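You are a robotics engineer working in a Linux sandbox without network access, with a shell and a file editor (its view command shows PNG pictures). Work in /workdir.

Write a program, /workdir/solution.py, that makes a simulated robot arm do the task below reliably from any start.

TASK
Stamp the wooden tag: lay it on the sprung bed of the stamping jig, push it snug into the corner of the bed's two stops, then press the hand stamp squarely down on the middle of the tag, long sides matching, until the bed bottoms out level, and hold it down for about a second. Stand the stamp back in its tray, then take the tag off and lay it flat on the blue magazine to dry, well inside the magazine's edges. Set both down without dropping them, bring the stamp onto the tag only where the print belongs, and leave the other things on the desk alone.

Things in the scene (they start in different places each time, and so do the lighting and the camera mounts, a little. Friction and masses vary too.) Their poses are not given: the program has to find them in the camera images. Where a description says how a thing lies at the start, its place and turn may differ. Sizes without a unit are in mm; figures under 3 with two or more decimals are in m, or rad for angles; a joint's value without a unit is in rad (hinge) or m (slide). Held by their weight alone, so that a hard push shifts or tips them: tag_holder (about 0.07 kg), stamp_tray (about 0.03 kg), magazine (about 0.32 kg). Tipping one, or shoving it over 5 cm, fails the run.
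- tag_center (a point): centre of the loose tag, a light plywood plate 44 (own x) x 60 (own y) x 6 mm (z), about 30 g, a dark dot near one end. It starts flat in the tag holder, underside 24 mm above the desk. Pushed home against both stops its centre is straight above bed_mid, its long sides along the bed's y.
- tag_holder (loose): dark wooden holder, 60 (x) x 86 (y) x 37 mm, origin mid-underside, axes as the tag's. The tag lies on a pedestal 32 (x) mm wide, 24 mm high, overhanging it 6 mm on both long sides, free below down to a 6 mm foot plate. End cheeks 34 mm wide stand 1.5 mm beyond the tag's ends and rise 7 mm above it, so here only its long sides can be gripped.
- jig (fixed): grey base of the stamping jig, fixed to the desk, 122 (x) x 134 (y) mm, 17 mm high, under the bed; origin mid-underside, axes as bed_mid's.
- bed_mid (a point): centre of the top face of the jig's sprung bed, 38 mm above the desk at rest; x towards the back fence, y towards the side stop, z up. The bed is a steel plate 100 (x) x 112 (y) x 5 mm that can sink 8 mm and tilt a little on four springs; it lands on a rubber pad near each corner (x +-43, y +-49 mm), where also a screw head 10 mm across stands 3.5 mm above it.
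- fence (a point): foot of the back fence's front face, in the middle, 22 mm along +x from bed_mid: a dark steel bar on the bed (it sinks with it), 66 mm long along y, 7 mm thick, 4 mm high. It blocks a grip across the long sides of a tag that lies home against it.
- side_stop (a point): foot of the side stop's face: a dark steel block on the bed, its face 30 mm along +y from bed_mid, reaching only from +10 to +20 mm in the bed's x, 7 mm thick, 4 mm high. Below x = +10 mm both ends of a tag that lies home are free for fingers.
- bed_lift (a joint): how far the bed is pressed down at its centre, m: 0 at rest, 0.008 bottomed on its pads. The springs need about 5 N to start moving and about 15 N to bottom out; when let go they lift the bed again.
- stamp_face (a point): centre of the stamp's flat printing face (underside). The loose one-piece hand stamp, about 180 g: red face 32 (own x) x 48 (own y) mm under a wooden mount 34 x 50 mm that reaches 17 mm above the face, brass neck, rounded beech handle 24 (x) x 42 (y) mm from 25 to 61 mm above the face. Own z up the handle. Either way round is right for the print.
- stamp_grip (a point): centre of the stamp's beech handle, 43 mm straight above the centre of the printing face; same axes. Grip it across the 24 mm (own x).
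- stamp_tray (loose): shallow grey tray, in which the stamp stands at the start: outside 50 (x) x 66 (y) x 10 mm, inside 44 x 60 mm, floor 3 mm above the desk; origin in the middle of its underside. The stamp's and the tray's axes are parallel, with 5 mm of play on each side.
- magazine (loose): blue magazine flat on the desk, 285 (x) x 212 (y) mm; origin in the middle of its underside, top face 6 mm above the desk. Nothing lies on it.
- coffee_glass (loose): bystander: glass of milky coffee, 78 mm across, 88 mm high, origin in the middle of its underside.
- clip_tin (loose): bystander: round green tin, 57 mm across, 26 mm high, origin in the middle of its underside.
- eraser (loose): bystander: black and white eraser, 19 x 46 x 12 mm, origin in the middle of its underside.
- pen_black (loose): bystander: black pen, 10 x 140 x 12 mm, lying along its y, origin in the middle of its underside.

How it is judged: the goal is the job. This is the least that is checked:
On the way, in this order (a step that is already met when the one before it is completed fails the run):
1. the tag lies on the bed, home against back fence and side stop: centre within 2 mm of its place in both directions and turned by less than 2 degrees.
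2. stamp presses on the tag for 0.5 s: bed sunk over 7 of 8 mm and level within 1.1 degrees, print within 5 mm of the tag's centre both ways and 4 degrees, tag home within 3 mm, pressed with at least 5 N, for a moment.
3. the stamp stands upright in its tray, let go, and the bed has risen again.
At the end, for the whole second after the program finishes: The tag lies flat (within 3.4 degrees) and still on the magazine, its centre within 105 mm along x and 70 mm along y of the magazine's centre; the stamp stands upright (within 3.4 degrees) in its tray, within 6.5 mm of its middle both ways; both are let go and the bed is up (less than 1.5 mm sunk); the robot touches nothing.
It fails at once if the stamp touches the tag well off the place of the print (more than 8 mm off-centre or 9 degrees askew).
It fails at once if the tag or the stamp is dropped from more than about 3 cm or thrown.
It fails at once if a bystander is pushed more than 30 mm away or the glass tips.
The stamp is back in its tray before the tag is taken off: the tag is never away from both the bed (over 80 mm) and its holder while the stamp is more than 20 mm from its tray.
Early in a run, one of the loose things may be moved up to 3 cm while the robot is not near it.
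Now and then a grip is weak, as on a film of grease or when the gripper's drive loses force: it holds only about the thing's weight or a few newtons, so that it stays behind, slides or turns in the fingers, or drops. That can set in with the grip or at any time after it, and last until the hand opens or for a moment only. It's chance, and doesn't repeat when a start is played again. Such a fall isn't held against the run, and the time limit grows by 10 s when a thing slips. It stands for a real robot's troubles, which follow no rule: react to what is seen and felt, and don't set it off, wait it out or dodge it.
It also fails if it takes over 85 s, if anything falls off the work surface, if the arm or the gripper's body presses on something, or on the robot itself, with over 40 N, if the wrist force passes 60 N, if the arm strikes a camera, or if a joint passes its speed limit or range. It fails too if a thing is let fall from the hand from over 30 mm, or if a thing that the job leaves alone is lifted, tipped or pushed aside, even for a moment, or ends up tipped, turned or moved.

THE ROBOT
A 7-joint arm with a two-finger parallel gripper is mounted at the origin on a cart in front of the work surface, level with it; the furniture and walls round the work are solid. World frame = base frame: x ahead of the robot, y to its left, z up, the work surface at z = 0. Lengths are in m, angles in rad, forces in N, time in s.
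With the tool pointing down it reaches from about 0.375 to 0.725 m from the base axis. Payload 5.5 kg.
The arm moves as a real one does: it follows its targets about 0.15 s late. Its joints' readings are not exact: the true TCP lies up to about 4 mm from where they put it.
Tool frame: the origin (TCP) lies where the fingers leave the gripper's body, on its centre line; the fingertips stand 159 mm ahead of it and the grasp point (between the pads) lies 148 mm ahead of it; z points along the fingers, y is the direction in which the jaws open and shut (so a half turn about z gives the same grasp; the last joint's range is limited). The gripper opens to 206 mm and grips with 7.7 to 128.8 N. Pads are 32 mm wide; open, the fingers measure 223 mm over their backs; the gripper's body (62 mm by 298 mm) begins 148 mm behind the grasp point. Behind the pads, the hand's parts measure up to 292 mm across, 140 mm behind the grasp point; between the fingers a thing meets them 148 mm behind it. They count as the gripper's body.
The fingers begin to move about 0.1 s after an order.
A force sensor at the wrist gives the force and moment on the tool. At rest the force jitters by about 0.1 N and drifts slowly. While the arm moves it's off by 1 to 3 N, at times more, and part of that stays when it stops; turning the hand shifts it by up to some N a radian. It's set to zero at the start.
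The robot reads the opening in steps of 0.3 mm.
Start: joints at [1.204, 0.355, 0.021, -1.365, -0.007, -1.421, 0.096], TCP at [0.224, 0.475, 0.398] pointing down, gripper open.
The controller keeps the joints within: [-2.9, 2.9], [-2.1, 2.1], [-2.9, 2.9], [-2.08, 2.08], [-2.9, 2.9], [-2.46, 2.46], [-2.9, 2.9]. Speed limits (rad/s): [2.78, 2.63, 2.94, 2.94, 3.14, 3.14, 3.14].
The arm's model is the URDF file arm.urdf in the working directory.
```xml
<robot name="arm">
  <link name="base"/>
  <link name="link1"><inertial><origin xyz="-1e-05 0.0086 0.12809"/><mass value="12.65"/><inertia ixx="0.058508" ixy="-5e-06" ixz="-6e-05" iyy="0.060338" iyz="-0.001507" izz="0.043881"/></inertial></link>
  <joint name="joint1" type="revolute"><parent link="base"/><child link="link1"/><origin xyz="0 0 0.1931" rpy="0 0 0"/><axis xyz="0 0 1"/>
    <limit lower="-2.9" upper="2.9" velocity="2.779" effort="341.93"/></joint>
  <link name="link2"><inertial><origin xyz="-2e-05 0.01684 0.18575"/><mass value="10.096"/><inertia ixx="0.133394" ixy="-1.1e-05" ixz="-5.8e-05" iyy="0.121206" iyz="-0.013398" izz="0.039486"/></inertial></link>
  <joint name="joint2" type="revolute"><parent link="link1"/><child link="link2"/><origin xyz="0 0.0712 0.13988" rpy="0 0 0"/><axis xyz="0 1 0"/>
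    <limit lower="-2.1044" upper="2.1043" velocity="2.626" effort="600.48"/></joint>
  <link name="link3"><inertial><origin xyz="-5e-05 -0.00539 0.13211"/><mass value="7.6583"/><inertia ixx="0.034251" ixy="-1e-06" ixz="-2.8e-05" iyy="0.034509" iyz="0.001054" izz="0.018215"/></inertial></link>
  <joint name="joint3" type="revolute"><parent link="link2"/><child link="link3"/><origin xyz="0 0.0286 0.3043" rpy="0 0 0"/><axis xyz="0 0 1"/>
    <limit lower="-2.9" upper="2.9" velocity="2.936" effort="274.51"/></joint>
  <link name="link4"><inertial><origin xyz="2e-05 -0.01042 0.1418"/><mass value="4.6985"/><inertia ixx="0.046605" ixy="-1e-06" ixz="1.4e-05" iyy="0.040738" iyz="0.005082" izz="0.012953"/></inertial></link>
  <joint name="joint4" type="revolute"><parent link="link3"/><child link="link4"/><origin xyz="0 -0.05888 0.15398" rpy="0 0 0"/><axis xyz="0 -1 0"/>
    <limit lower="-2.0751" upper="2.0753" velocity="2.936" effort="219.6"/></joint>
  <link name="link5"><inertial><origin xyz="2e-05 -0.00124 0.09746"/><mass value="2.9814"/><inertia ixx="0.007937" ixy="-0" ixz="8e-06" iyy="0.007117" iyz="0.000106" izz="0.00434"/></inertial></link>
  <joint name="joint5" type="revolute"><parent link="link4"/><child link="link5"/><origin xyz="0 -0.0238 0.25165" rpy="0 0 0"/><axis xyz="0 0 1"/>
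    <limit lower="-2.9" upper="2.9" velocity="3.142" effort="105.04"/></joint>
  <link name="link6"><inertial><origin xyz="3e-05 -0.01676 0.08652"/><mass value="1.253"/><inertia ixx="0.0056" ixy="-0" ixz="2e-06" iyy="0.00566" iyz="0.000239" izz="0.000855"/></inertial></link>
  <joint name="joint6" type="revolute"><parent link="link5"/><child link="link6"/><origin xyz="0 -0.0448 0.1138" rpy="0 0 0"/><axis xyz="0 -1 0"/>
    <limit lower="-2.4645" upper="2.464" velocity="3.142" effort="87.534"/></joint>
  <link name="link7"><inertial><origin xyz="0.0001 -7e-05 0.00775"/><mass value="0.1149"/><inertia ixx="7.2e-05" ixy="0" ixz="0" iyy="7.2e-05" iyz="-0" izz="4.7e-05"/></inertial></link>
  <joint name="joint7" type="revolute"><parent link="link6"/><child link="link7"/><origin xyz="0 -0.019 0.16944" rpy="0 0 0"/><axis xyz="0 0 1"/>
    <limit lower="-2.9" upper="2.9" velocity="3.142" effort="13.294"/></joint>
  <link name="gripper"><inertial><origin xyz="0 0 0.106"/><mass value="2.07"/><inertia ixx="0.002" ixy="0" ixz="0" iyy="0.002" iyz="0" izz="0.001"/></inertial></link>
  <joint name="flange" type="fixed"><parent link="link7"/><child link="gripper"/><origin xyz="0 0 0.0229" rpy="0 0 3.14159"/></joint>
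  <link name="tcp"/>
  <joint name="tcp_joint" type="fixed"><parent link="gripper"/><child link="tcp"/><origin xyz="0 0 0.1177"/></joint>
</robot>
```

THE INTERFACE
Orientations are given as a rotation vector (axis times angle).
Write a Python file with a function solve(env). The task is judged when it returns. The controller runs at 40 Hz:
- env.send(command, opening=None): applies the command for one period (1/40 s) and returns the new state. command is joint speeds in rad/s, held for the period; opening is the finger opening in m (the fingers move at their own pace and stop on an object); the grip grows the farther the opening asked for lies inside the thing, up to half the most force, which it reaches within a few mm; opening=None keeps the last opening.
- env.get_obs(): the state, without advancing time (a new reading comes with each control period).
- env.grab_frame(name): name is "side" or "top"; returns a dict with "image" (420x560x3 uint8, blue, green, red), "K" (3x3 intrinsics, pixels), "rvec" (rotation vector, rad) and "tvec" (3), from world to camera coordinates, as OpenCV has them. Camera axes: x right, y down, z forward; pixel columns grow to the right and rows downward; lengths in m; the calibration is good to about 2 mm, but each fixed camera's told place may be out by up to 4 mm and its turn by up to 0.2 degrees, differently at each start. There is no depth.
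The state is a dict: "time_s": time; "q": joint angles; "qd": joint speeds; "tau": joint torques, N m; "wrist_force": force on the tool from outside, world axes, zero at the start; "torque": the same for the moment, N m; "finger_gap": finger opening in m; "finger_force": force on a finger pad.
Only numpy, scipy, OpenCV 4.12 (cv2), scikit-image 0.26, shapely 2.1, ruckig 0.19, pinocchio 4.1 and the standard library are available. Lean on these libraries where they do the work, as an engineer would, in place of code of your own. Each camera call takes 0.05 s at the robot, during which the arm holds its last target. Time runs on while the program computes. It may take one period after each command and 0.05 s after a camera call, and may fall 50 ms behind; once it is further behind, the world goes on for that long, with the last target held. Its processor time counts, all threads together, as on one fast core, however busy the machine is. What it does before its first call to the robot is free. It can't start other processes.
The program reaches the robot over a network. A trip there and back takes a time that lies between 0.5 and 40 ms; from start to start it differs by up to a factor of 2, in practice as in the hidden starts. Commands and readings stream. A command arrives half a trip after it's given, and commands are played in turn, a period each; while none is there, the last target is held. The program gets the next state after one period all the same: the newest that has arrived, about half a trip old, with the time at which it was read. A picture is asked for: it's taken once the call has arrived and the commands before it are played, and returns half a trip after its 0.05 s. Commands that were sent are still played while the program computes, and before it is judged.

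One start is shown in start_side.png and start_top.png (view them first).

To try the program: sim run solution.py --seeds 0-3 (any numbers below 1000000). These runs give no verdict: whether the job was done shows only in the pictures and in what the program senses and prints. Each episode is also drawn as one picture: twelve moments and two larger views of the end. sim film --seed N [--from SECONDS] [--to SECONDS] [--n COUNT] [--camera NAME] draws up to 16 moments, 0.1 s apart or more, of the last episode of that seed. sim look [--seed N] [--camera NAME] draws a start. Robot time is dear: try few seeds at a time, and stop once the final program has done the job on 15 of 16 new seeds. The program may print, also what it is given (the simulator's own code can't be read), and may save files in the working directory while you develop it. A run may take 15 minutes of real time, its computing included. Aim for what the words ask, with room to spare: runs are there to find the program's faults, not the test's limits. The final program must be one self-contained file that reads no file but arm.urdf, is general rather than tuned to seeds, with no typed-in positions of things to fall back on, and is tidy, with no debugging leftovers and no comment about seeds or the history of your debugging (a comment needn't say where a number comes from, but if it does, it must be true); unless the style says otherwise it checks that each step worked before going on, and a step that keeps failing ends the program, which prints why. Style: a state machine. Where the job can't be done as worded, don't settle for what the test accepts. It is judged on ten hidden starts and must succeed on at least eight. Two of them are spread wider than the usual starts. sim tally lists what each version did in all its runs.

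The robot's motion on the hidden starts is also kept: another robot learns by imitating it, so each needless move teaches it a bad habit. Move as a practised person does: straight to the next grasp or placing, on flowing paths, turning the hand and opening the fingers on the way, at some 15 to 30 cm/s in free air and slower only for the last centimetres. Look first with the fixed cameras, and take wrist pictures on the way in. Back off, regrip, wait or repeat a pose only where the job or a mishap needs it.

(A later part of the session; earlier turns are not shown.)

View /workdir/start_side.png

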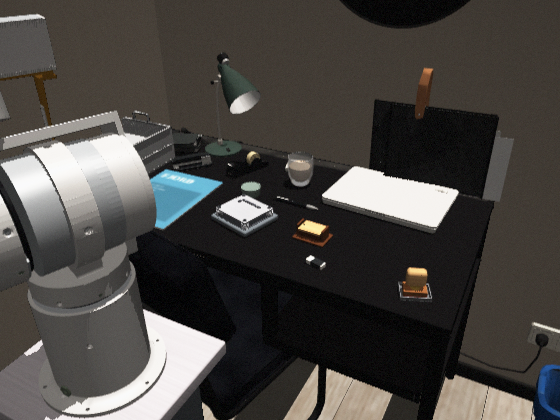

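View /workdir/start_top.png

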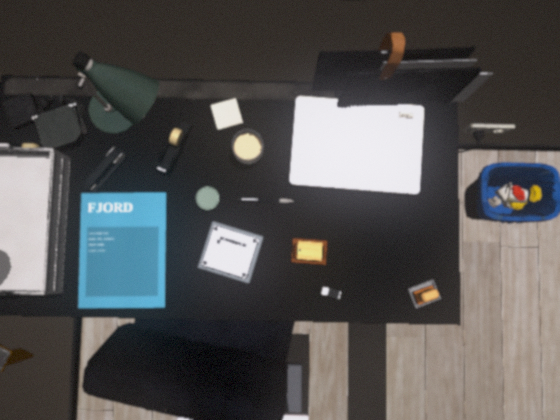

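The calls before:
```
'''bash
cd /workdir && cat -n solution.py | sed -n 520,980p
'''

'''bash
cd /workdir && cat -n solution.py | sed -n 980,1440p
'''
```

```text
   520	            match = best_fit([view], shape, starts, flat(8 * MM, 8 * DEG),
   521	                             self.solids(name, "holder", "tray"))
   522	        return match.pose if match.support >= self.SURE[name] else None
   523	
   524	    def follow(self, name, pose):
   525	        """Note a thing's pose if it has clearly moved; its holder or tray has gone with it."""
   526	        if pose is None:
   527	            return
   528	        change = relative(self.pose[name], pose)
   529	        if np.hypot(*change[:2, 3]) < 6 * MM and abs(yaw_of(change)) < 7 * DEG:
   530	            return
   531	        seat = {"tag": "holder", "stamp": "tray"}.get(name)
   532	        if seat and np.linalg.norm(relative(self.pose[seat], self.pose[name])[:2, 3]) < 8 * MM:
   533	            self.pose[seat] = pose @ relative(self.pose[name], self.pose[seat])
   534	        self.pose[name] = pose
   535	
   536	    def search(self, name, top, side):
   537	        """Look all over the desk for a fallen tag or stamp, however it lies."""
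   538	        self.pose.pop(name, None)
   539	        shape = SHAPES[name]
   540	        lying = [frame()]
   541	        if name == "stamp":
   542	            lying += [frame(lean=95 * DEG) @ frame(yaw=turn) for turn in (0, np.pi / 2)]
   543	        starts = []
   544	        for blob, width, length in wood_blobs(top, self.desk + 30 * MM):
   545	            if not (15 * MM < width < 75 * MM and 30 * MM < length < 95 * MM):
   546	                continue
   547	            floor = self.heights(blob[:2, 3])[0]
   548	            for rest, quarter in itertools.product(lying, range(4)):
   549	                if quarter > 1 and tilt_of(rest) == 0:
   550	                    continue
   551	                pose = frame(yaw=yaw_of(blob) + quarter * np.pi / 2) @ rest
   552	                pose = frame(z=floor - apply(pose, shape.corners)[:, 2].min()) @ pose
   553	                middle = apply(pose, shape.middle)
   554	                sight = blob[:3, 3] - top.eye
   555	                seen = top.eye + sight * (middle[2] - top.eye[2]) / sight[2]
   556	                starts.append(frame(*(seen - middle)) @ pose)
   557	        others = self.solids()
   558	        rough = sorted((fit([top], shape, start, flat(12 * MM, 12 * DEG), others, rounds=(1, 0.3))
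   559	                        for start in starts), key=lambda match: -match.support)
   560	        free = (3 * MM, 3 * MM, 4 * MM, 10 * DEG, 10 * DEG, 4 * DEG)
   561	        return best_fit([top, side], shape, [frame(z=lift) @ match.pose for match in rough[:4]
   562	                                             for lift in (0, 6 * MM, 12 * MM)], free, others)
   563	
   564	
   565	# ---------------------------------------------------------------- motion
   566	
   567	CRUISE_SPEED = 0.3
   568	CLIMB_SPEED = 0.2
   569	ACCELERATION = 0.8
   570	JERK = 5.0
   571	TURN_RADIUS = 0.19          # a turn is timed like a move along an arc of this radius
   572	INNER_REACH = 0.45          # long moves bow outward to keep this far from the base
   573	WRIST_RANGE = 2.8
   574	CAMERA_TIME = 0.05
   575	KNOCK_FORCE = 12.0
   576	SLOW_ZONE = 4 * MM          # the end of every descent
   577	SENSOR_HEIGHT = 277 * MM    # of the force sensor above the fingertips
   578	WRIST_HEIGHT = 469 * MM     # of the wrist's centre above the fingertips
   579	SHOULDER = (0.0, 0.0, 0.333)
   580	ARM_SPAN = (0.436, 0.812)   # shoulder to wrist, from the elbow's limit to nearly straight
   581	HAND_TO_TCP = frame(z=FINGER_LENGTH, yaw=np.pi / 2, lean=np.pi)
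   582	
   583	
   584	class Stroke:
   585	    """A jerk-limited move of the hand's five coordinates, from rest to rest."""
   586	
   587	    def __init__(self, change, speed, bow=0.0):
   588	        self.change, self.bow, self.start = change, bow, 0.0
   589	        self.length = max(np.linalg.norm(change[:3]),
   590	                          np.abs(change[3:]).max() * TURN_RADIUS, 1e-6)
   591	        limits = ruckig.InputParameter(1)
   592	        limits.current_position, limits.target_position = [0.0], [self.length]
   593	        limits.max_velocity = [speed]
   594	        limits.max_acceleration, limits.max_jerk = [ACCELERATION], [JERK]
   595	        self.profile = ruckig.Trajectory(1)
   596	        ruckig.Ruckig(1).calculate(limits, self.profile)
   597	
   598	    @property
   599	    def end(self):
   600	        return self.start + self.profile.duration
   601	
   602	    def at_share(self, share):
   603	        return share * self.change + 4 * share * (1 - share) * self.bow
   604	
   605	    def at_time(self, time):
   606	        elapsed = np.clip(time - self.start, 0, self.profile.duration)
   607	        return self.at_share(self.profile.at_time(elapsed)[0][0] / self.length)
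   608	
   609	    def time_for(self, distance):
   610	        """How long it takes to cover the first `distance`."""
   611	        if distance <= 0:
   612	            return 0.0
   613	        return self.profile.get_first_time_at_position(0, min(distance, 0.98 * self.length))
   614	
   615	
   616	def vertical(rise):
   617	    return np.array([0, 0, rise, 0, 0])
   618	
   619	
   620	def level(change):
   621	    return change * [1, 1, 0, 1, 1]
   622	
   623	
   624	def within_reach(hand):
   625	    span = np.linalg.norm(apply(hand, [0, 0, WRIST_HEIGHT]) - SHOULDER)
   626	    return ARM_SPAN[0] < span < ARM_SPAN[1]
   627	
   628	
   629	class Arm:
   630	    """Drives the fingertips' (x, y, z, yaw, lean) along a sum of overlapping strokes."""
   631	
   632	    def __init__(self, env):
   633	        self.env = env
   634	        urdf = os.path.join(os.path.dirname(os.path.abspath(__file__)), "arm.urdf")
   635	        self.model = pin.buildModelFromUrdf(urdf if os.path.exists(urdf) else "arm.urdf")
   636	        self.data = self.model.createData()
   637	        self.tcp = self.model.getFrameId("tcp")
   638	        self.state = env.get_obs()
   639	        self.history = collections.deque([self.state], maxlen=16)
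   640	        self.joints = self.state["q"].copy()
   641	        self.target = self.origin = coordinates(self.hand_pose(self.joints))
   642	        self.strokes = []
   643	        self.clock = 0.0
   644	        self.opening = None
   645	        self.watch = None       # called after every period
   646	        self.contact = None     # where the hand last bore on something, until it has left
   647	
   648	    def hand_pose(self, joints):
   649	        pin.framesForwardKinematics(self.model, self.data, joints)
   650	        return self.data.oMf[self.tcp].homogeneous @ np.linalg.inv(HAND_TO_TCP)
   651	
   652	    @property
   653	    def hand(self):
   654	        return self.hand_pose(self.state["q"])
   655	
   656	    @property
   657	    def goal(self):
   658	        """Where the strokes under way will end."""
   659	        return self.origin + sum(stroke.change for stroke in self.strokes)
   660	
   661	    @property
   662	    def end(self):
   663	        return max((stroke.end for stroke in self.strokes), default=self.clock)
   664	
   665	    def solve_joints(self, target, joints):
   666	        """Inverse kinematics with the third joint left where it is."""
   667	        wanted = frame(*target) @ HAND_TO_TCP
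   668	        free = [0, 1, 3, 4, 5, 6]
   669	        joints = joints.copy()
   670	        for _ in range(2):
   671	            jacobian = pin.computeFrameJacobian(self.model, self.data, joints, self.tcp,
   672	                                                pin.LOCAL_WORLD_ALIGNED)[:, free]
   673	            now = self.hand_pose(joints) @ HAND_TO_TCP
   674	            error = np.r_[wanted[:3, 3] - now[:3, 3], pin.log3(wanted[:3, :3] @ now[:3, :3].T)]
   675	            joints[free] += np.linalg.solve(jacobian.T @ jacobian + 1e-5 * np.eye(6),
   676	                                            jacobian.T @ error)
   677	            joints = np.clip(joints, self.model.lowerPositionLimit + 0.02,
   678	                             self.model.upperPositionLimit - 0.02)
   679	        return joints
   680	
   681	    def nearest(self, poses):
   682	        """Of equally good hand poses, the coordinates reached with the least turn."""
   683	        options = []
   684	        for pose, laps in itertools.product(poses, (-1, 0, 1)):
   685	            goal = coordinates(pose)
   686	            turn = wrap(goal[3] - self.target[3]) + 2 * np.pi * laps
   687	            goal[3] = self.target[3] + turn
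   688	            swing = np.arctan2(goal[1], goal[0]) - np.arctan2(self.target[1], self.target[0])
   689	            wrist = abs(self.joints[6] + swing - turn)
   690	            options.append((wrist > WRIST_RANGE, abs(turn), goal))
   691	        return min(options, key=lambda option: option[:2])[2]
   692	
   693	    def step(self, pace=1.0):
   694	        self.clock += DT * pace
   695	        self.target = self.origin + sum(stroke.at_time(self.clock) for stroke in self.strokes)
   696	        if self.clock >= self.end:
   697	            self.origin, self.strokes = self.target, []
   698	        speeds = (self.solve_joints(self.target, self.joints) - self.joints) / DT
   699	        speeds /= max(1.0, np.max(np.abs(speeds) / (0.8 * self.model.velocityLimit)))
   700	        self.joints += speeds * DT
   701	        self.state = self.env.send(speeds, self.opening)
   702	        if self.contact is not None and np.linalg.norm(self.hand[:3, 3] - self.contact) > 8 * MM:
   703	            self.contact = None
   704	            self.history.clear()
   705	        self.history.append(self.state)
   706	        if self.watch:
   707	            self.watch()
   708	
   709	    def add(self, stroke, start=0.0):
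   710	        stroke.start = max(start, self.clock)
   711	        self.strokes.append(stroke)
   712	        return stroke
   713	
   714	    def slide(self, velocity):
   715	        """One period at a given (x, y, z) velocity."""
   716	        self.origin = self.origin + np.r_[velocity, 0, 0] * DT
   717	        self.step()
   718	
   719	    def unloaded(self):
   720	        """What the wrist sensor has lately been reading, its offset being unsteady."""
   721	        states = list(self.history)
   722	        return np.median([state["wrist_force"] for state in states[:-4] or states], axis=0)
   723	
   724	    def pressure_point(self, below):
   725	        """Where a load that has just come on bears, in (x, y) from the fingertips.
   726	
   727	        below: how far beneath the fingertips it does so.
   728	        """
   729	        wrenches = [np.r_[state["wrist_force"], state["torque"]] for state in self.history]
   730	        force, torque = np.split(wrenches[-1] - np.mean(wrenches[-7:][:3], axis=0), 2)
   731	        moment = np.array([-torque[1], torque[0]]) - (SENSOR_HEIGHT + below) * force[:2]
   732	        return moment / max(force[2], 1.0)
   733	
   734	    def run(self, until=None, limit=KNOCK_FORCE):
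   735	        """Follow the strokes; running into something is a mishap."""
   736	        until = self.end if until is None else until
   737	        bearing = max(35.0, np.linalg.norm(self.state["wrist_force"]) + 5)
   738	        while self.clock < until:
   739	            self.step()
   740	            force = np.linalg.norm(self.state["wrist_force"] - self.unloaded())
   741	            if force > (limit if self.contact is None else max(limit, bearing)):
   742	                self.give_way()
   743	                raise Mishap("the hand ran into something")
   744	
   745	    def wait_for(self, condition, seconds):
   746	        for _ in range(round(seconds / DT)):
   747	            if condition():
   748	                break
   749	            self.step()
   750	
   751	    def wait(self, seconds):
   752	        for _ in range(round(seconds / DT)):
   753	            self.step()
   754	
   755	    def halt(self):
   756	        """Slow down along the path and forget the rest of it."""
   757	        if self.strokes:
   758	            for pace in np.linspace(1, 0, 9)[1:]:
   759	                self.step(pace)
   760	        self.origin, self.strokes = self.target, []
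   761	
   762	    def give_way(self, axes=(1, 1, 1)):
   763	        """Stop on contact: take back the lead that the target has over the hand."""
   764	        self.origin, self.strokes = self.target, []
   765	        self.contact = self.hand[:3, 3]
   766	        lead = (self.target[:3] - self.contact) * axes
   767	        for share in (0.7, 0.3):
   768	            self.slide(-lead * share / DT)
   769	
   770	    def ready_to_lift(self):
   771	        """From rest the elbow unsticks first, drawing the hand inward: bear outward."""
   772	        outward = self.target[:2] / np.hypot(*self.target[:2])
   773	        self.add(Stroke(np.r_[2 * MM * outward, 0, 0, 0], CLIMB_SPEED))
   774	
   775	    def cross(self, goal, height, leave):
   776	        """Rise to `height` and, from the height `leave` on, cross to above the goal."""
   777	        start = self.goal
   778	        across = self.crossing(goal)
   779	        rise = height - start[2]
   780	        if rise > 0:
   781	            climb = self.add(Stroke(vertical(rise), CLIMB_SPEED), self.end - 0.15)
   782	            return self.add(across, climb.start + climb.time_for(leave - start[2]))
   783	        if rise < -20 * MM:
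   784	            across = Stroke(across.change + vertical(rise), CRUISE_SPEED, across.bow)
   785	        return self.add(across)
   786	
   787	    def crossing(self, goal):
   788	        start = self.goal
   789	        middle = (start[:2] + goal[:2]) / 2
   790	        radius = min(INNER_REACH, np.hypot(*start[:2]), np.hypot(*goal[:2]))
   791	        bow = middle * max(0.0, radius / np.hypot(*middle) - 1)
   792	        return Stroke(level(goal - start), CRUISE_SPEED, np.r_[bow, 0, 0, 0])
   793	
   794	    def descend(self, height, enter):
   795	        """Go down to `height`, straight down from the height `enter` on.
   796	
   797	        Returns the time at which there is last room to think again.
   798	        """
   799	        top = self.goal[2]
   800	        down = Stroke(vertical(height - top), CLIMB_SPEED)
   801	        self.add(down, self.end - 0.08 - down.time_for(top - enter))
   802	        return down.start + max(0.1, down.time_for(top - enter - 25 * MM))
   803	
   804	    def ease_in(self):
   805	        """Finish a descent slowly: after a quick stop the joints stick short of the target."""
   806	        height = self.goal[2] - SLOW_ZONE
   807	        self.add(Stroke(vertical(-SLOW_ZONE), 20 * MM), self.end - 0.12)
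   808	        self.run(limit=7)
   809	        self.wait_for(lambda: self.hand[2, 3] < height + 2.5 * MM, 0.3)
   810	
   811	    def touch_down(self, expected, speed):
   812	        """Creep on from the end of a descent until something is felt.
   813	
   814	        Returns the height of the touch and the wrist force from before it.
   815	        """
   816	        self.add(Stroke(vertical(expected - 20 * MM - self.goal[2]), speed), self.end - 0.12)
   817	        doubted = np.inf
   818	        while self.strokes:
   819	            before = self.hand[2, 3]
   820	            self.step()
   821	            height, unloaded = self.hand[2, 3], self.unloaded()
   822	            slow = before - height < 25 * MM * DT and height < expected + 12 * MM
   823	            if self.state["wrist_force"][2] - unloaded[2] < (2.8 if slow else 7):
   824	                continue
   825	            if height < expected + SLOW_ZONE or abs(height - doubted) < MM:
   826	                return height, unloaded
   827	            # Too early: it may be only the sensor's error on the move.
   828	            self.give_way((0, 0, 1))
   829	            self.wait(0.15)
   830	            if self.state["wrist_force"][2] - unloaded[2] > 3:
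   831	                return height, unloaded
   832	            doubted, self.contact = height, None
   833	            self.add(Stroke(vertical(min(0, expected + 12 * MM - height)), 0.1))
   834	            self.add(Stroke(vertical(expected - 20 * MM - self.goal[2]), speed))
   835	        raise Mishap("nothing was felt where the hand should have touched down")
   836	
   837	    def picture(self, camera, shift):
   838	        """A View that knows where the robot was when it was taken."""
   839	        view = View(self.env.grab_frame(camera), shift)
   840	        before, self.state = self.state, self.env.get_obs()
   841	        times = before["time_s"], self.state["time_s"]
   842	        share = np.interp(times[1] - CAMERA_TIME, times, (0, 1))
   843	        hand = self.hand_pose(before["q"] + share * (self.state["q"] - before["q"]))
   844	        view.robot = [(hand_shape(self.state["finger_gap"]), hand)]
   845	        view.robot += [(link, self.data.oMi[i].homogeneous) for i, link in enumerate(LINKS, 1)]
   846	        return view
   847	
   848	
   849	# ---------------------------------------------------------------- the job
   850	
   851	TRIES = 5                   # failures of one step that end the job
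   852	HEADROOM = 28 * MM          # between what is carried and what it passes over
   853	LOW_CLUTTER = 30 * MM       # pen, eraser and tin are all lower than this
   854	SQUEEZE = 6 * MM            # the opening is asked for this far inside the thing
   855	LIGHT_SQUEEZE = 0.7 * MM    # a thing that meets something hard then slides in the fingers
   856	FIRM_GRIP = 30.0            # finger force; a sound grip has twice this
   857	MOST_LEAN = 25 * DEG
   858	HALF_TURN = frame(yaw=np.pi)
   859	
   860	LAY_PLACE = (-18 * MM, -9 * MM)     # on the bed, with room for a finger before the fence
   861	PUSH_GAP = 50 * MM          # the fingertips then push in line with fence and side stop
   862	PUSH_HEIGHT = 2 * MM
   863	PUSH_RUN_UP = 6 * MM
   864	PUSH_OVERRUN = np.array([3.6, 2.0]) * MM    # of the hand's reading, with the tag home
   865	FENCE_FORCE = 4.0
   866	STOP_FORCE = 5.0
   867	SNUG_FORCE = 7.0
   868	PRESS_FORCE = 21.0
   869	PRESS_TIME = 1.1
   870	SET_OUT_SHIFT = 38 * MM     # from the magazine's middle towards the jig, away from the shelf
   871	
   872	
   873	class Job:
   874	    """Each state is a method that does one step, checks it and returns the next state."""
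   875	
   876	    def __init__(self, env):
   877	        self.arm = Arm(env)
   878	        self.scene = Scene()
   879	        self.held = None        # name of the thing in the hand
   880	        self.grip = None        # its pose in the hand
   881	        self.grip_as_taken = None
   882	        self.width = 0.0        # its width between the fingers
   883	        self.taken_at = None    # the hand's height when it closed, until it has lifted off
   884	        self.deepest = np.inf   # how low the hand has got in setting the stamp into the tray
   885	        self.leave = 0.0        # height from which the hand is free to move sideways
   886	        self.jig_felt = False   # the scene has been lined up with the hand by touch
   887	        self.printed = False
   888	
   889	    def run(self):
   890	        failures = collections.Counter()
   891	        look_again = {self.pick_tag: self.find_tag, self.push_home: self.find_tag,
   892	                      self.pick_stamp: self.find_stamp}
   893	        state = self.survey
   894	        while state:
   895	            self.say(state.__name__)
   896	            try:
   897	                state = state()
   898	            except Mishap as mishap:
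   899	                self.say(f"  {mishap}")
   900	                failures[state] += 1
   901	                if failures[state] >= TRIES:
   902	                    raise GiveUp(f"{state.__name__} failed {TRIES} times: {mishap}") from mishap
   903	                self.arm.watch = None
   904	                self.arm.halt()
   905	                self.arm.watch = self.check_grip if self.held else None
   906	                state = mishap.then or look_again.get(state, state)
   907	        self.say("done")
   908	
   909	    def say(self, text):
   910	        print(f"{self.arm.state['time_s']:5.1f} s  {text}")
   911	
   912	    # ---- states
   913	
   914	    def survey(self):
   915	        self.scene.survey(self.look("top"), self.look("side"))
   916	        return self.pick_tag
   917	
   918	    def pick_tag(self):
   919	        self.reach_for("tag", self.plan_tag_grip)
   920	        if self.printed and not self.in_tray(self.observe("stamp")):
   921	            raise Mishap("the stamp is not seen standing in its tray", self.find_stamp)
   922	        self.take("tag")
   923	        return self.set_out_tag if self.printed else self.lay_tag
   924	
   925	    def lay_tag(self):
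   926	        early = self.land("jig", lambda: self.bed @ frame(*LAY_PLACE), 12 * MM)
   927	        self.let_go(play=5 * MM)
   928	        if abs(early) > 5 * MM or tilt_of(self.grip) > DEG:
   929	            raise Mishap("the tag did not come down flat on the bed", self.find_tag)
   930	        self.scene.shift(np.array([0, 0, np.clip(early, -1.5 * MM, 1.5 * MM)]))
   931	        return self.push_home
   932	
   933	    def push_home(self):
   934	        """Take the tag's near corner between the open fingertips and push it home."""
   935	        arm, bed = self.arm, self.bed
   936	        corner = np.r_[-TAG_SIZE[:2] / 2, PUSH_HEIGHT]
   937	        pusher = frame(*corner, yaw=-np.pi / 4) @ frame(y=(PUSH_GAP - PAD_WIDTH) / 2)
   938	        lies = apply(relative(bed, self.scene.pose["tag"]), SHAPES["tag"].corners)[:, :2].min(0)
   939	        start = bed @ frame(*(lies - corner[:2] - PUSH_RUN_UP)) @ pusher
   940	        goal = arm.nearest([start, start @ HALF_TURN])
   941	        above = bed[2, 3] + TAG_SIZE[2] + 3 * MM
   942	        near = np.hypot(*(goal - arm.goal)[:2]) < 60 * MM
   943	        arm.cross(goal, above + 6 * MM if near else self.headroom(goal), self.leave)
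   944	        arm.descend(goal[2] + SLOW_ZONE, above)
   945	        self.open_on_the_way(PUSH_GAP)
   946	        self.leave = above
   947	        arm.ease_in()
   948	
   949	        try:
   950	            felt = self.push_into_corner((bed @ pusher)[:3, 3]) - PUSH_OVERRUN
   951	        finally:
   952	            # Opening lets go with no drag on the tag, unlike drawing the hand back.
   953	            arm.opening = PUSH_GAP + 12 * MM
   954	            arm.give_way((1, 1, 0))
   955	            self.scene.follow("stamp", self.observe("stamp"))
   956	            arm.add(Stroke(np.r_[bed[:3, :3] @ [-3 * MM, -3 * MM, 0], 0, 0], CLIMB_SPEED))
   957	        if np.abs(felt).max() > 8 * MM:
   958	            raise Mishap("the tag stopped short of the corner", self.find_tag)
   959	        self.scene.shift(bed[:3, :3] @ [*felt, 0])
   960	        self.scene.pose["tag"], self.jig_felt = self.bed, True
   961	        return self.pick_stamp
   962	
   963	    def pick_stamp(self):
   964	        self.reach_for("stamp", self.plan_stamp_grip)
   965	        ready = not self.printed and self.tag_seen_home()
   966	        if not self.printed and not ready and self.in_tray(self.scene.pose["stamp"]):
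   967	            raise Mishap("the tag is not seen lying home", self.find_tag)
   968	        self.take("stamp")
   969	        return self.press if ready else self.return_stamp
   970	
   971	    def press(self):
   972	        arm = self.arm
   973	        expected = self.bring("jig", lambda: self.bed @ frame(z=TAG_SIZE[2]), upright=True)
   974	        touched, unloaded = arm.touch_down(expected, 14 * MM)
   975	        force = self.bear_down(unloaded, lowest=expected - 40 * MM)
   976	        bottom = arm.hand[2, 3]
   977	        self.say(f"  pressed with {force:.0f} N, {(touched - bottom) / MM:.1f} mm deep")
   978	        self.printed = touched - bottom > BED_TRAVEL - 2 * MM
   979	        self.refresh("tray")
   980
```

```text
   980	
   981	        grip_height = bottom + BED_TRAVEL - self.bed[2, 3] - TAG_SIZE[2] + PAD_MIDDLE
   982	        slid = abs(grip_height - HANDLE_MIDDLE) > 4 * MM or arm.state["finger_force"] < FIRM_GRIP
   983	        top = bottom + BED_TRAVEL + (1 if slid else 5) * MM
   984	        arm.ready_to_lift()
   985	        arm.add(Stroke(vertical(top - arm.target[2]), 0.04))
   986	        arm.run(arm.end - 0.15, limit=np.inf)
   987	        arm.contact, self.leave = arm.hand[:3, 3], top + 5 * MM
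   988	        if slid:
   989	            arm.wait(0.3)
   990	            self.let_go(play=6 * MM)
   991	            raise Mishap("the stamp has lost its hold in the fingers", self.pick_stamp)
   992	        if not self.printed:
   993	            raise Mishap("the bed stopped before it was down", self.return_stamp)
   994	        return self.return_stamp
   995	
   996	    def return_stamp(self):
   997	        scene = self.scene
   998	        self.land("tray", lambda: scene.pose["tray"] @ frame(z=TRAY_FLOOR), 7 * MM)
   999	        self.let_go(play=10 * MM)
  1000	        if not self.printed:
  1001	            return self.find_tag
  1002	        scene.spot_magazine(self.look("top"))
  1003	        scene.check_magazine_lies_flat(self.look("side", at="magazine"))
  1004	        return self.pick_tag
  1005	
  1006	    def set_out_tag(self):
  1007	        # With the jaws along the magazine, the gripper's long body keeps off the paper tray.
  1008	        across_ends = abs(self.grip[0, 1]) > 0.5
  1009	        magazine = self.scene.pose["magazine"]
  1010	        nearer = SET_OUT_SHIFT * np.sign(relative(magazine, self.bed)[0, 3])
  1011	        place = magazine @ frame(nearer, 0, MAGAZINE_TOP, 0 if across_ends else np.pi / 2)
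  1012	        self.land("magazine", lambda: place, 7 * MM)
  1013	        self.let_go(play=10 * MM)
  1014	        return self.withdraw
  1015	
  1016	    def withdraw(self):
  1017	        self.arm.add(Stroke(vertical(0.07), CLIMB_SPEED))
  1018	        self.arm.run()
  1019	        if tilt_of(self.scene.pose["magazine"]) > DEG:
  1020	            raise GiveUp("the tag is on the magazine, but not flat: the magazine is wedged askew")
  1021	        if not self.on_magazine(self.observe("tag")):
  1022	            raise Mishap("the tag is not seen lying on the magazine", self.find_tag)
  1023	        return None
  1024	
  1025	    def find_tag(self):
  1026	        tag = self.find("tag")
  1027	        if self.printed:
  1028	            return None if self.on_magazine(tag) else self.pick_tag
  1029	        if self.jig_felt and self.is_home(tag):
  1030	            return self.pick_stamp
  1031	        on_bed = relative(self.bed, tag)
  1032	        x, y, z = on_bed[:3, 3] / MM
  1033	        pushable = (tilt_of(on_bed) < 3 * DEG and abs(wrap(yaw_of(on_bed), np.pi)) < 12 * DEG
  1034	                    and -30 < x < 2 and -14 < y < (2 if x > -8 else -4) and abs(z) < 2)
  1035	        return self.push_home if pushable else self.pick_tag
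  1036	
  1037	    def find_stamp(self):
  1038	        stamp = self.find("stamp")
  1039	        self.refresh("tray")
  1040	        if tilt_of(stamp) > 40 * DEG:
  1041	            raise GiveUp("the stamp has fallen over")
  1042	        if self.printed and self.in_tray(stamp):
  1043	            return self.pick_tag
  1044	        return self.pick_stamp
  1045	
  1046	    # ---- looking
  1047	
  1048	    @property
  1049	    def bed(self):
  1050	        return self.scene.pose["jig"] @ frame(z=BED_TOP)
  1051	
  1052	    def look(self, camera, at=None):
  1053	        """A picture, lined up with the scene around a thing or else around the hand."""
  1054	        near = (self.scene.pose[at] if at else self.arm.hand)[:3, 3]
  1055	        return self.arm.picture(camera, self.scene.camera_shift(camera, near))
  1056	
  1057	    def observe(self, name):
  1058	        """A thing's pose as the camera with the clearer view has it; None if unseen."""
  1059	        def clear(view):
  1060	            return view.share_seen(SHAPES[name], self.scene.pose[name])
  1061	
  1062	        views = [self.look("top")]
  1063	        if clear(views[0]) < 0.9:
  1064	            views.append(self.look("side", at=name))
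  1065	        view = max(views, key=clear)
  1066	        pose = self.scene.track(name, view)
  1067	        if name == "stamp" and pose is not None and view is views[0]:
  1068	            # With one edge on the tray's rim, it leans.
  1069	            leaning = fit([view], SHAPES[name], pose, (3 * MM, 3 * MM, 0, 14 * DEG, 14 * DEG, 0),
  1070	                          self.scene.solids(name), pose @ frame(z=10 * MM), (1, 0.3)).pose
  1071	            return leaning if tilt_of(leaning) > 6 * DEG else pose
  1072	        return pose
  1073	
  1074	    def refresh(self, name):
  1075	        pose = self.observe(name)
  1076	        if pose is not None:
  1077	            self.scene.pose[name] = pose
  1078	
  1079	    def look_at_hand(self, at):
  1080	        """A side picture in which the hand's model lies on the fingers.
  1081	
  1082	        Until the jig has been felt, this lines the whole scene up with the hand.
  1083	        """
  1084	        view = self.look("side", at)
  1085	        shape, hand = view.robot[0]
  1086	        # How far away the fingers are shows only at their tips, which the stamp obscures.
  1087	        reach = np.array([not self.jig_felt, 1, 0, 0, 0, 0]) * MM
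  1088	
  1089	        def holding(pose):
  1090	            return [(SHAPES[self.held], pose @ self.grip)] if self.held else []
  1091	
  1092	        rough = fit([view.fingers_only()], shape, hand, 16 * reach, holding(hand))
  1093	        if rough.support < 0.5:
  1094	            return view
  1095	        seen = fit([view], shape, rough.pose, 6 * reach, holding(rough.pose),
  1096	                   rounds=(1, 0.3), any_step=True).pose
  1097	        if self.jig_felt:
  1098	            view.robot[0] = shape, seen
  1099	        else:
  1100	            self.scene.shift((hand - seen)[:3, 3])
  1101	            view.eye = view.eye + (hand - seen)[:3, 3]
  1102	        return view
  1103	
  1104	    def inspect_grip(self, at):
  1105	        """See how the thing sits in the fingers; True if it has turned in them."""
  1106	        view = self.look_at_hand(at)
  1107	        hand = view.robot[0][1]
  1108	        name, shape, expected = self.held, SHAPES[self.held], hand @ self.grip
  1109	        pads = hand @ frame(z=PAD_MIDDLE if name == "stamp" else TAG_SIZE[2] / 2)
  1110	        others = self.scene.solids(name)
  1111	        reach = (0, 10 * MM, 6 * MM, 12 * DEG, 0, 0)
  1112	        match = fit([view], shape, expected, reach, others, pads)
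  1113	        if match.support < self.scene.SURE[name]:
  1114	            slips = grid(np.arange(-2, 2) * 10 * MM, np.arange(-2, 3) * 20 * DEG)
  1115	            starts = [twisted(expected, (0, 0, drop, turn, 0, 0), pads) for drop, turn in slips]
  1116	            other = best_fit([view], shape, starts, reach, others, pads)
  1117	            match = other if other.support > match.support + 0.1 else match
  1118	        slip = coordinates(relative(pads, match.pose) @ np.linalg.inv(relative(pads, expected)))
  1119	        if match.support < 0.55:
  1120	            return False
  1121	        if abs(slip[4]) > (4.5 if name == "stamp" else 9) * DEG:
  1122	            self.grip = relative(hand, match.pose)
  1123	            return True
  1124	        square = hand @ frame(*slip[:3]) @ self.grip
  1125	        seen = fit([view], shape, square, (0, 4 * MM, 4 * MM, 0, 0, 0), others, pads, (1, 0.3)).pose
  1126	        _, along, up = relative(hand, seen)[:3, 3] - self.grip[:3, 3]
  1127	        to_taken = self.grip_as_taken[1, 3] - self.grip[1, 3]
  1128	        if at == "tray" and abs(along - to_taken) < 5 * MM:
  1129	            along = to_taken    # what put the grip off centre at the tray will undo it there
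  1130	        # The height of the grip is known better than it can be seen, unless it has slid down.
  1131	        self.grip = frame(0, along, up if name == "stamp" and up < -3.5 * MM else 0) @ self.grip
  1132	        return False
  1133	
  1134	    def find(self, name):
  1135	        """Locate a thing that has got away, standing aside if the hand hides it."""
  1136	        arm, scene = self.arm, self.scene
  1137	        if name in scene.pose:
  1138	            pose = self.observe(name)
  1139	            if pose is not None and tilt_of(pose) < DEG:
  1140	                scene.pose[name] = pose
  1141	                return pose
  1142	        bearing = np.arctan2(arm.target[1], arm.target[0])
  1143	        bearing += 0.6 if bearing < 0.1 else -0.9
  1144	        aside = frame(0.5 * np.cos(bearing), 0.5 * np.sin(bearing), 0.17, arm.target[3])
  1145	        arm.cross(arm.nearest([aside, aside @ HALF_TURN]), aside[2, 3], self.leave)
  1146	        arm.run()
  1147	        match = scene.search(name, self.look("top"), self.look("side", at="jig"))
  1148	        if match.support < 0.55:
  1149	            raise Mishap(f"the {name} is not to be seen")
  1150	        scene.pose[name] = match.pose
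  1151	        return match.pose
  1152	
  1153	    # ---- checks
  1154	
  1155	    def check_grip(self):
  1156	        """Runs every period while something is held."""
  1157	        arm, name = self.arm, self.held
  1158	        if arm.state["finger_gap"] < self.width - 0.6 * SQUEEZE:
  1159	            self.held = arm.watch = None
  1160	            raise Mishap(f"the {name} has slipped out of the fingers",
  1161	                         self.find_tag if name == "tag" else self.find_stamp)
  1162	        if self.taken_at is None or arm.hand[2, 3] > self.taken_at + 3 * MM:
  1163	            self.taken_at = None
  1164	        elif arm.state["finger_force"] < FIRM_GRIP:
  1165	            arm.watch = None
  1166	            arm.give_way()
  1167	            self.let_go(play=5 * MM)
  1168	            raise Mishap(f"the grip on the {name} has gone weak",
  1169	                         self.pick_tag if name == "tag" else self.pick_stamp)
  1170	
  1171	    def tag_seen_home(self):
  1172	        """The edge of a shadow can mislead one camera, so the other gets a say."""
  1173	        return (self.is_home(self.observe("tag"))
  1174	                or self.is_home(self.scene.track("tag", self.look("side", at="tag"))))
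  1175	
  1176	    def is_home(self, tag):
  1177	        if tag is None:
  1178	            return False
  1179	        off = coordinates(relative(self.bed, tag))
  1180	        turn = wrap(off[3], np.pi)
  1181	        self.say(f"  tag seen {in_mm(off)} and {turn / DEG:.1f} deg from home")
  1182	        return np.abs(off[:3]).max() < 2 * MM and abs(turn) < 2 * DEG
  1183	
  1184	    def in_tray(self, stamp):
  1185	        if stamp is None:
  1186	            return False
  1187	        off = relative(self.scene.pose["tray"] @ frame(z=TRAY_FLOOR), stamp)
  1188	        self.say(f"  stamp seen {in_mm(off[:, 3])} from the tray's middle")
  1189	        return np.abs(off[:2, 3]).max() < 6 * MM and tilt_of(off) < 4 * DEG
  1190	
  1191	    def check_off_the_rim(self, early, hanging):
  1192	        """A stamp that touches early is on the tray's rim, or has slid down in the fingers."""
  1193	        tray = self.scene.pose["tray"]
  1194	        side = self.arm.pressure_point(hanging) @ tray[:2, :2] * 2 / MOUNT_SIZE[:2]
  1195	        off_centre = np.abs(side).max()
  1196	        no_deeper = abs(hanging - self.deepest) < 0.6 * MM
  1197	        self.deepest = min(hanging, self.deepest)
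  1198	        if early > (5.5 if no_deeper or off_centre < 0.35 else 2) * MM:
  1199	            # The tray's middle lies away from where the stamp bears.
  1200	            self.scene.pose["tray"] = tray @ frame(*(-3.2 * MM * side / off_centre))
  1201	            raise Mishap("the stamp has touched down above the tray's floor")
  1202	
  1203	    def on_magazine(self, tag):
  1204	        if tag is None:
  1205	            return False
  1206	        off = relative(self.scene.pose["magazine"], tag)
  1207	        self.say(f"  tag seen {in_mm(off[:, 3])} from the magazine's middle")
  1208	        return abs(off[0, 3]) < 58 * MM and abs(off[1, 3]) < 80 * MM
  1209	
  1210	    # ---- gripping and placing
  1211	
  1212	    def plan_tag_grip(self):
  1213	        """The best way onto the tag's sides or ends: (hand pose, width, play per finger)."""
  1214	        tag = self.scene.pose["tag"]
  1215	        on_bed = apply(relative(self.bed, tag), SHAPES["tag"].corners)
  1216	        if np.abs(on_bed.max(0) - [22 * MM, 30 * MM, 6 * MM]).max() < 8 * MM:
  1217	            # Closing must move the tag off the side stop, never jam it against it.
  1218	            tag = frame(*self.bed[:3, 1] * -3.5 * MM) @ tag
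  1219	        options = []
  1220	        for axis, aside, play in itertools.product((0, 1), (0, -10 * MM, 10 * MM),
  1221	                                                   (14 * MM, 7 * MM, 4 * MM)):
  1222	            jaws = tag @ frame(z=TAG_SIZE[2] / 2, yaw=axis * np.pi / 2) @ frame(y=aside)
  1223	            hand = frame(*jaws[:3, 3], yaw_of(jaws))
  1224	            across = TAG_SIZE[axis] / 2 + np.linspace(2 * MM, play + FINGER_THICKNESS + MM, 7)
  1225	            footprint = grid(np.r_[-across, across], np.linspace(-18.5, 18.5, 11) * MM, [0])
  1226	            floor = self.scene.heights(apply(hand, footprint), "tag").max()
  1227	            tips = max(hand[2, 3] - TAG_SIZE[2] / 2 - 2.2 * MM, floor + 0.7 * MM)
  1228	            overlap = min(hand[2, 3] + TAG_SIZE[2] / 2 - tips, 4.5 * MM)
  1229	            cost = (-overlap + 0.03 * abs(aside) - 0.05 * play + 0.2 * MM * axis
  1230	                    + 10 * MM * abs(jaws[2, 0]))
  1231	            hand[2, 3] = tips
  1232	            options.append((cost, hand, TAG_SIZE[axis], play))
  1233	        return min(options, key=lambda option: option[0])[1:]
  1234	
  1235	    def plan_stamp_grip(self):
  1236	        handle = self.scene.pose["stamp"] @ frame(z=HANDLE_MIDDLE)
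  1237	        hand = frame(*handle[:3, 3], yaw_of(handle)) @ frame(z=-PAD_MIDDLE)
  1238	        return hand, HANDLE_SIZE[0], 12 * MM
  1239	
  1240	    def headroom(self, goal, hanging=0.0):
  1241	        """Height of the fingertips at which the way to the goal is clear."""
  1242	        stroke = self.arm.crossing(goal)
  1243	        way = [self.arm.goal[:2] + stroke.at_share(share)[:2]
  1244	               for share in np.linspace(0, 1, 2 + int(stroke.length / 0.04))]
  1245	        swept = (np.array(way)[:, None] + grid(*[np.linspace(-0.05, 0.05, 6)] * 2)).reshape(-1, 2)
  1246	        highest = max(self.scene.heights(swept, self.held).max(), LOW_CLUTTER)
  1247	        return highest + hanging + HEADROOM
  1248	
  1249	    def open_on_the_way(self, opening):
  1250	        """Set the opening as soon as the fingers are clear of what they have left."""
  1251	        while self.arm.strokes and self.arm.hand[2, 3] < self.leave - 2 * MM:
  1252	            self.arm.run(self.arm.clock + DT / 2)
  1253	        self.arm.opening = opening
  1254	
  1255	    def reach_for(self, name, plan):
  1256	        """Bring the open fingers round a thing, with a last look on the way in."""
  1257	        arm, scene = self.arm, self.scene
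  1258	        for _ in range(3):
  1259	            hand, self.width, play = plan()
  1260	            if not within_reach(hand):
  1261	                raise GiveUp(f"the {name} is out of reach")
  1262	            goal = arm.nearest([hand, hand @ HALF_TURN])
  1263	            above = apply(scene.pose[name], SHAPES[name].corners)[:, 2].max() + 8 * MM
  1264	            way = goal - arm.goal
  1265	            if (np.hypot(*way[:2]) < 5 * MM and np.abs(way[3:]).max() < 5 * DEG
  1266	                    and arm.hand[2, 3] < above - 10 * MM and arm.opening > self.width):
  1267	                arm.add(Stroke(way, CLIMB_SPEED))       # the fingers are round it already
  1268	                arm.run()
  1269	                arm.wait(0.15)
  1270	                return
  1271	            arm.cross(goal, max(self.headroom(goal), above + 25 * MM), self.leave)
  1272	            last_look = arm.descend(goal[2] + SLOW_ZONE, above)
  1273	            self.open_on_the_way(self.width + 2 * play)
  1274	            self.leave = above
  1275	            arm.run(last_look)
  1276	
  1277	            view = self.look_at_hand(at=name)
  1278	            scene.follow(name, scene.track(name, view))
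  1279	            hand = plan()[0]
  1280	            correction = arm.nearest([hand, hand @ HALF_TURN]) - goal
  1281	            if np.linalg.norm(correction[:3]) < 15 * MM and abs(correction[3]) < 10 * DEG:
  1282	                arm.add(Stroke(correction, CRUISE_SPEED))
  1283	                arm.ease_in()
  1284	                return
  1285	            self.say(f"  the {name} has moved")
  1286	            arm.halt()
  1287	        raise Mishap(f"the {name} is not where it was seen")
  1288	
  1289	    def take(self, name):
  1290	        """Close the fingers and check that the thing is between them."""
  1291	        arm = self.arm
  1292	        opened, arm.opening = arm.opening, self.width - SQUEEZE
  1293	        for _ in range(30):
  1294	            gap = arm.state["finger_gap"]
  1295	            arm.step()
  1296	            if gap < opened - 3 * MM and gap - arm.state["finger_gap"] < 0.2 * MM:
  1297	                break
  1298	        arm.wait_for(lambda: arm.state["finger_force"] > FIRM_GRIP, 0.1)
  1299	        if abs(arm.state["finger_gap"] - self.width) > 2.5 * MM:
  1300	            arm.opening = opened
  1301	            arm.wait(0.25)
  1302	            raise Mishap(f"the fingers did not close on the {name}",
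  1303	                         self.find_tag if name == "tag" else self.find_stamp)
  1304	        # The pads square the thing up and centre it between them.
  1305	        grip = relative(arm.hand, self.scene.pose[name])
  1306	        axis = grip[:3, np.abs(grip[0, :3]).argmax()]
  1307	        turn = np.cross(axis * np.sign(axis[0]), [1, 0, 0])
  1308	        grip = twisted(grip, (0, 0, 0, *turn), frame(z=PAD_MIDDLE))
  1309	        grip[0, 3] -= apply(grip, SHAPES[name].middle)[0]
  1310	        self.held, arm.watch = name, self.check_grip
  1311	        self.grip = self.grip_as_taken = grip
  1312	        self.deepest = np.inf
  1313	        arm.contact, self.taken_at = arm.hand[:3, 3], arm.hand[2, 3]
  1314	        self.leave = self.taken_at + 15 * MM
  1315	        arm.ready_to_lift()
  1316	
  1317	    def aim(self, place, most_lean):
  1318	        """The hand's coordinates at which the held thing, or a fingertip, touches a place."""
  1319	        hands = []
  1320	        for turn in (0, np.pi):
  1321	            yaw, lean = coordinates(frame(yaw=yaw_of(place) + turn) @ np.linalg.inv(self.grip))[3:]
  1322	            for lean in (np.clip(lean, -most_lean, most_lean), 0.0):
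  1323	                thing = frame(yaw=yaw, lean=lean) @ self.grip
  1324	                lowest = min(apply(thing, SHAPES[self.held].corners)[:, 2].min(),
  1325	                             -PAD_WIDTH / 2 * abs(np.sin(lean)))
  1326	                hand = frame(*(place[:3, 3] - [*thing[:2, 3], lowest]), yaw, lean)
  1327	                if within_reach(hand):
  1328	                    break
  1329	            hands.append(hand)
  1330	        return self.arm.nearest(hands)
  1331	
  1332	    def bring(self, onto, place, upright=False):
  1333	        """Carry the held thing to place() on a thing; the height at which it should touch."""
  1334	        arm = self.arm
  1335	        arm.opening = self.width - SQUEEZE
  1336	        most_lean = 0.0 if onto == "magazine" else MOST_LEAN    # a shelf hangs close by there
  1337	        for _ in range(3):
  1338	            goal = self.aim(place(), most_lean)
  1339	            arm.cross(goal, self.headroom(goal, hanging=goal[2] - place()[2, 3]), self.leave)
  1340	            # The jig's bed gives; the tray, its rim and the magazine do not.
  1341	            slow = {"jig": SLOW_ZONE, "tray": 10 * MM, "magazine": 6 * MM}[onto]
  1342	            slow += 60 * MM * tilt_of(place())
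  1343	            last_look = arm.descend(goal[2] + slow, goal[2] + slow + 8 * MM)
  1344	            arm.run(last_look)
  1345	            self.leave = goal[2] + 14 * MM
  1346	            if self.inspect_grip(onto) and upright:
  1347	                raise Mishap("the stamp has turned in the fingers", self.return_stamp)
  1348	            correction = self.aim(place(), most_lean) - goal
  1349	            if np.linalg.norm(correction[:3]) < 15 * MM and np.abs(correction[3:]).max() < DEG:
  1350	                arm.add(Stroke(correction, CRUISE_SPEED))
  1351	                self.scene.pose[self.held] = place()
  1352	                return (goal + correction)[2]
  1353	            self.say(f"  the {self.held} has shifted in the fingers")
  1354	            arm.halt()
  1355	        raise Mishap(f"the {self.held} keeps shifting in the fingers")
  1356	
  1357	    def land(self, onto, place, speed):
  1358	        """Lower the held thing until it rests; how much too early it touched."""
  1359	        arm, name = self.arm, self.held
  1360	        expected = self.bring(onto, place)
  1361	        if onto != "jig":
  1362	            arm.opening = self.width - LIGHT_SQUEEZE
  1363	        touched, unloaded = arm.touch_down(expected, speed)
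  1364	        early, hanging = touched - expected, touched - place()[2, 3]
  1365	        arm.give_way((0, 0, 1))
  1366	        self.leave = touched + 10 * MM
  1367	        if onto == "tray":
  1368	            self.check_off_the_rim(early, hanging)
  1369	        elif early > 15 * MM:
  1370	            raise Mishap(f"the {name} met something before it was down on the {onto}")
  1371	        if onto != "jig" and hanging < (MOUNT_SIZE[2] if name == "stamp" else 0) + 0.8 * MM:
  1372	            # Fingertips that are opened while they bear on something hard jam against it.
  1373	            arm.add(Stroke(vertical(5 * MM), CLIMB_SPEED))
  1374	            arm.wait_for(lambda: arm.state["wrist_force"][2] - unloaded[2] < 10, 0.5)
  1375	        return early
  1376	
  1377	    def let_go(self, play):
  1378	        arm, name = self.arm, self.held
  1379	        self.held, arm.watch, arm.opening = None, None, self.width + 2 * play
  1380	        self.scene.pose[name][:2, 3] = (arm.hand @ self.grip)[:2, 3]
  1381	        self.leave = apply(self.scene.pose[name], SHAPES[name].corners)[:, 2].max() + 3 * MM
  1382	        arm.wait_for(lambda: arm.state["finger_gap"] > self.width + MM, 0.5)
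  1383	
  1384	    def push_into_corner(self, home):
  1385	        """Push to the fence, along it to the side stop, then snug; the hand's end, from home."""
  1386	        arm = self.arm
  1387	        axes = self.bed[:3, :2]
  1388	        unloaded = np.median([state["wrist_force"] for state in list(arm.history)[-3:]], axis=0)
  1389	        velocity = np.zeros(2)
  1390	        at_fence = at_stop = False
  1391	        for _ in range(round(6 / DT)):
  1392	            force = (unloaded - arm.state["wrist_force"]) @ axes
  1393	            at = (arm.hand[:3, 3] - home) @ axes
  1394	            to_go = (home - arm.target[:3]) @ axes
  1395	            if at.max() > 12 * MM or np.abs(force).max() > 30:
  1396	                break
  1397	            if not at_fence and force[0] > FENCE_FORCE and at[0] > -8 * MM:
  1398	                at_fence, velocity[0] = True, 0.0
  1399	                arm.give_way((1, 1, 0))
  1400	            # Sliding along the fence takes up to as much force as pushes the tag against it.
  1401	            if at_fence and not at_stop and force[1] > STOP_FORCE + max(force[0], 0):
  1402	                at_stop, velocity[1] = True, 0.0
  1403	            if at_stop:
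  1404	                wanted = 7 * MM * (force < (SNUG_FORCE, STOP_FORCE))
  1405	                if not wanted.any():
  1406	                    return at
  1407	            elif at_fence:
  1408	                wanted = np.array([5 * MM * (force[0] < FENCE_FORCE), 10 * MM])
  1409	            else:
  1410	                wanted = np.array([np.interp(to_go[0], (MM, 10 * MM), (10 * MM, 45 * MM)),
  1411	                                   np.clip((to_go[1] - 3.5 * MM) * 6, 0, 35 * MM)])
  1412	            velocity += np.clip(wanted - velocity, -0.4 * DT, 0.4 * DT)
  1413	            arm.slide(axes @ velocity)
  1414	        raise Mishap("the stops were not felt", self.find_tag)
  1415	
  1416	    def bear_down(self, unloaded, lowest):
  1417	        """Press until the force is well past what the springs need, and hold; that force."""
  1418	        arm = self.arm
  1419	        arm.origin, arm.strokes = arm.target, []
  1420	        held_down = 0.0
  1421	        while held_down < PRESS_TIME:
  1422	            force = arm.state["wrist_force"][2] - unloaded[2]
  1423	            if force < PRESS_FORCE - (3 if held_down else 0):
  1424	                held_down = 0.0
  1425	                arm.slide([0, 0, -np.interp(force, (7, 13), (14 * MM, 3 * MM))])
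  1426	            else:
  1427	                held_down += DT
  1428	                arm.step()
  1429	            if arm.target[2] < lowest:
  1430	                raise Mishap("the bed does not bottom out", self.return_stamp)
  1431	        return force
  1432	
  1433	
  1434	def solve(env):
  1435	    cv2.setNumThreads(1)
  1436	    try:
  1437	        Job(env).run()
  1438	    except GiveUp as reason:
  1439	        print(f"gave up: {reason}")
```

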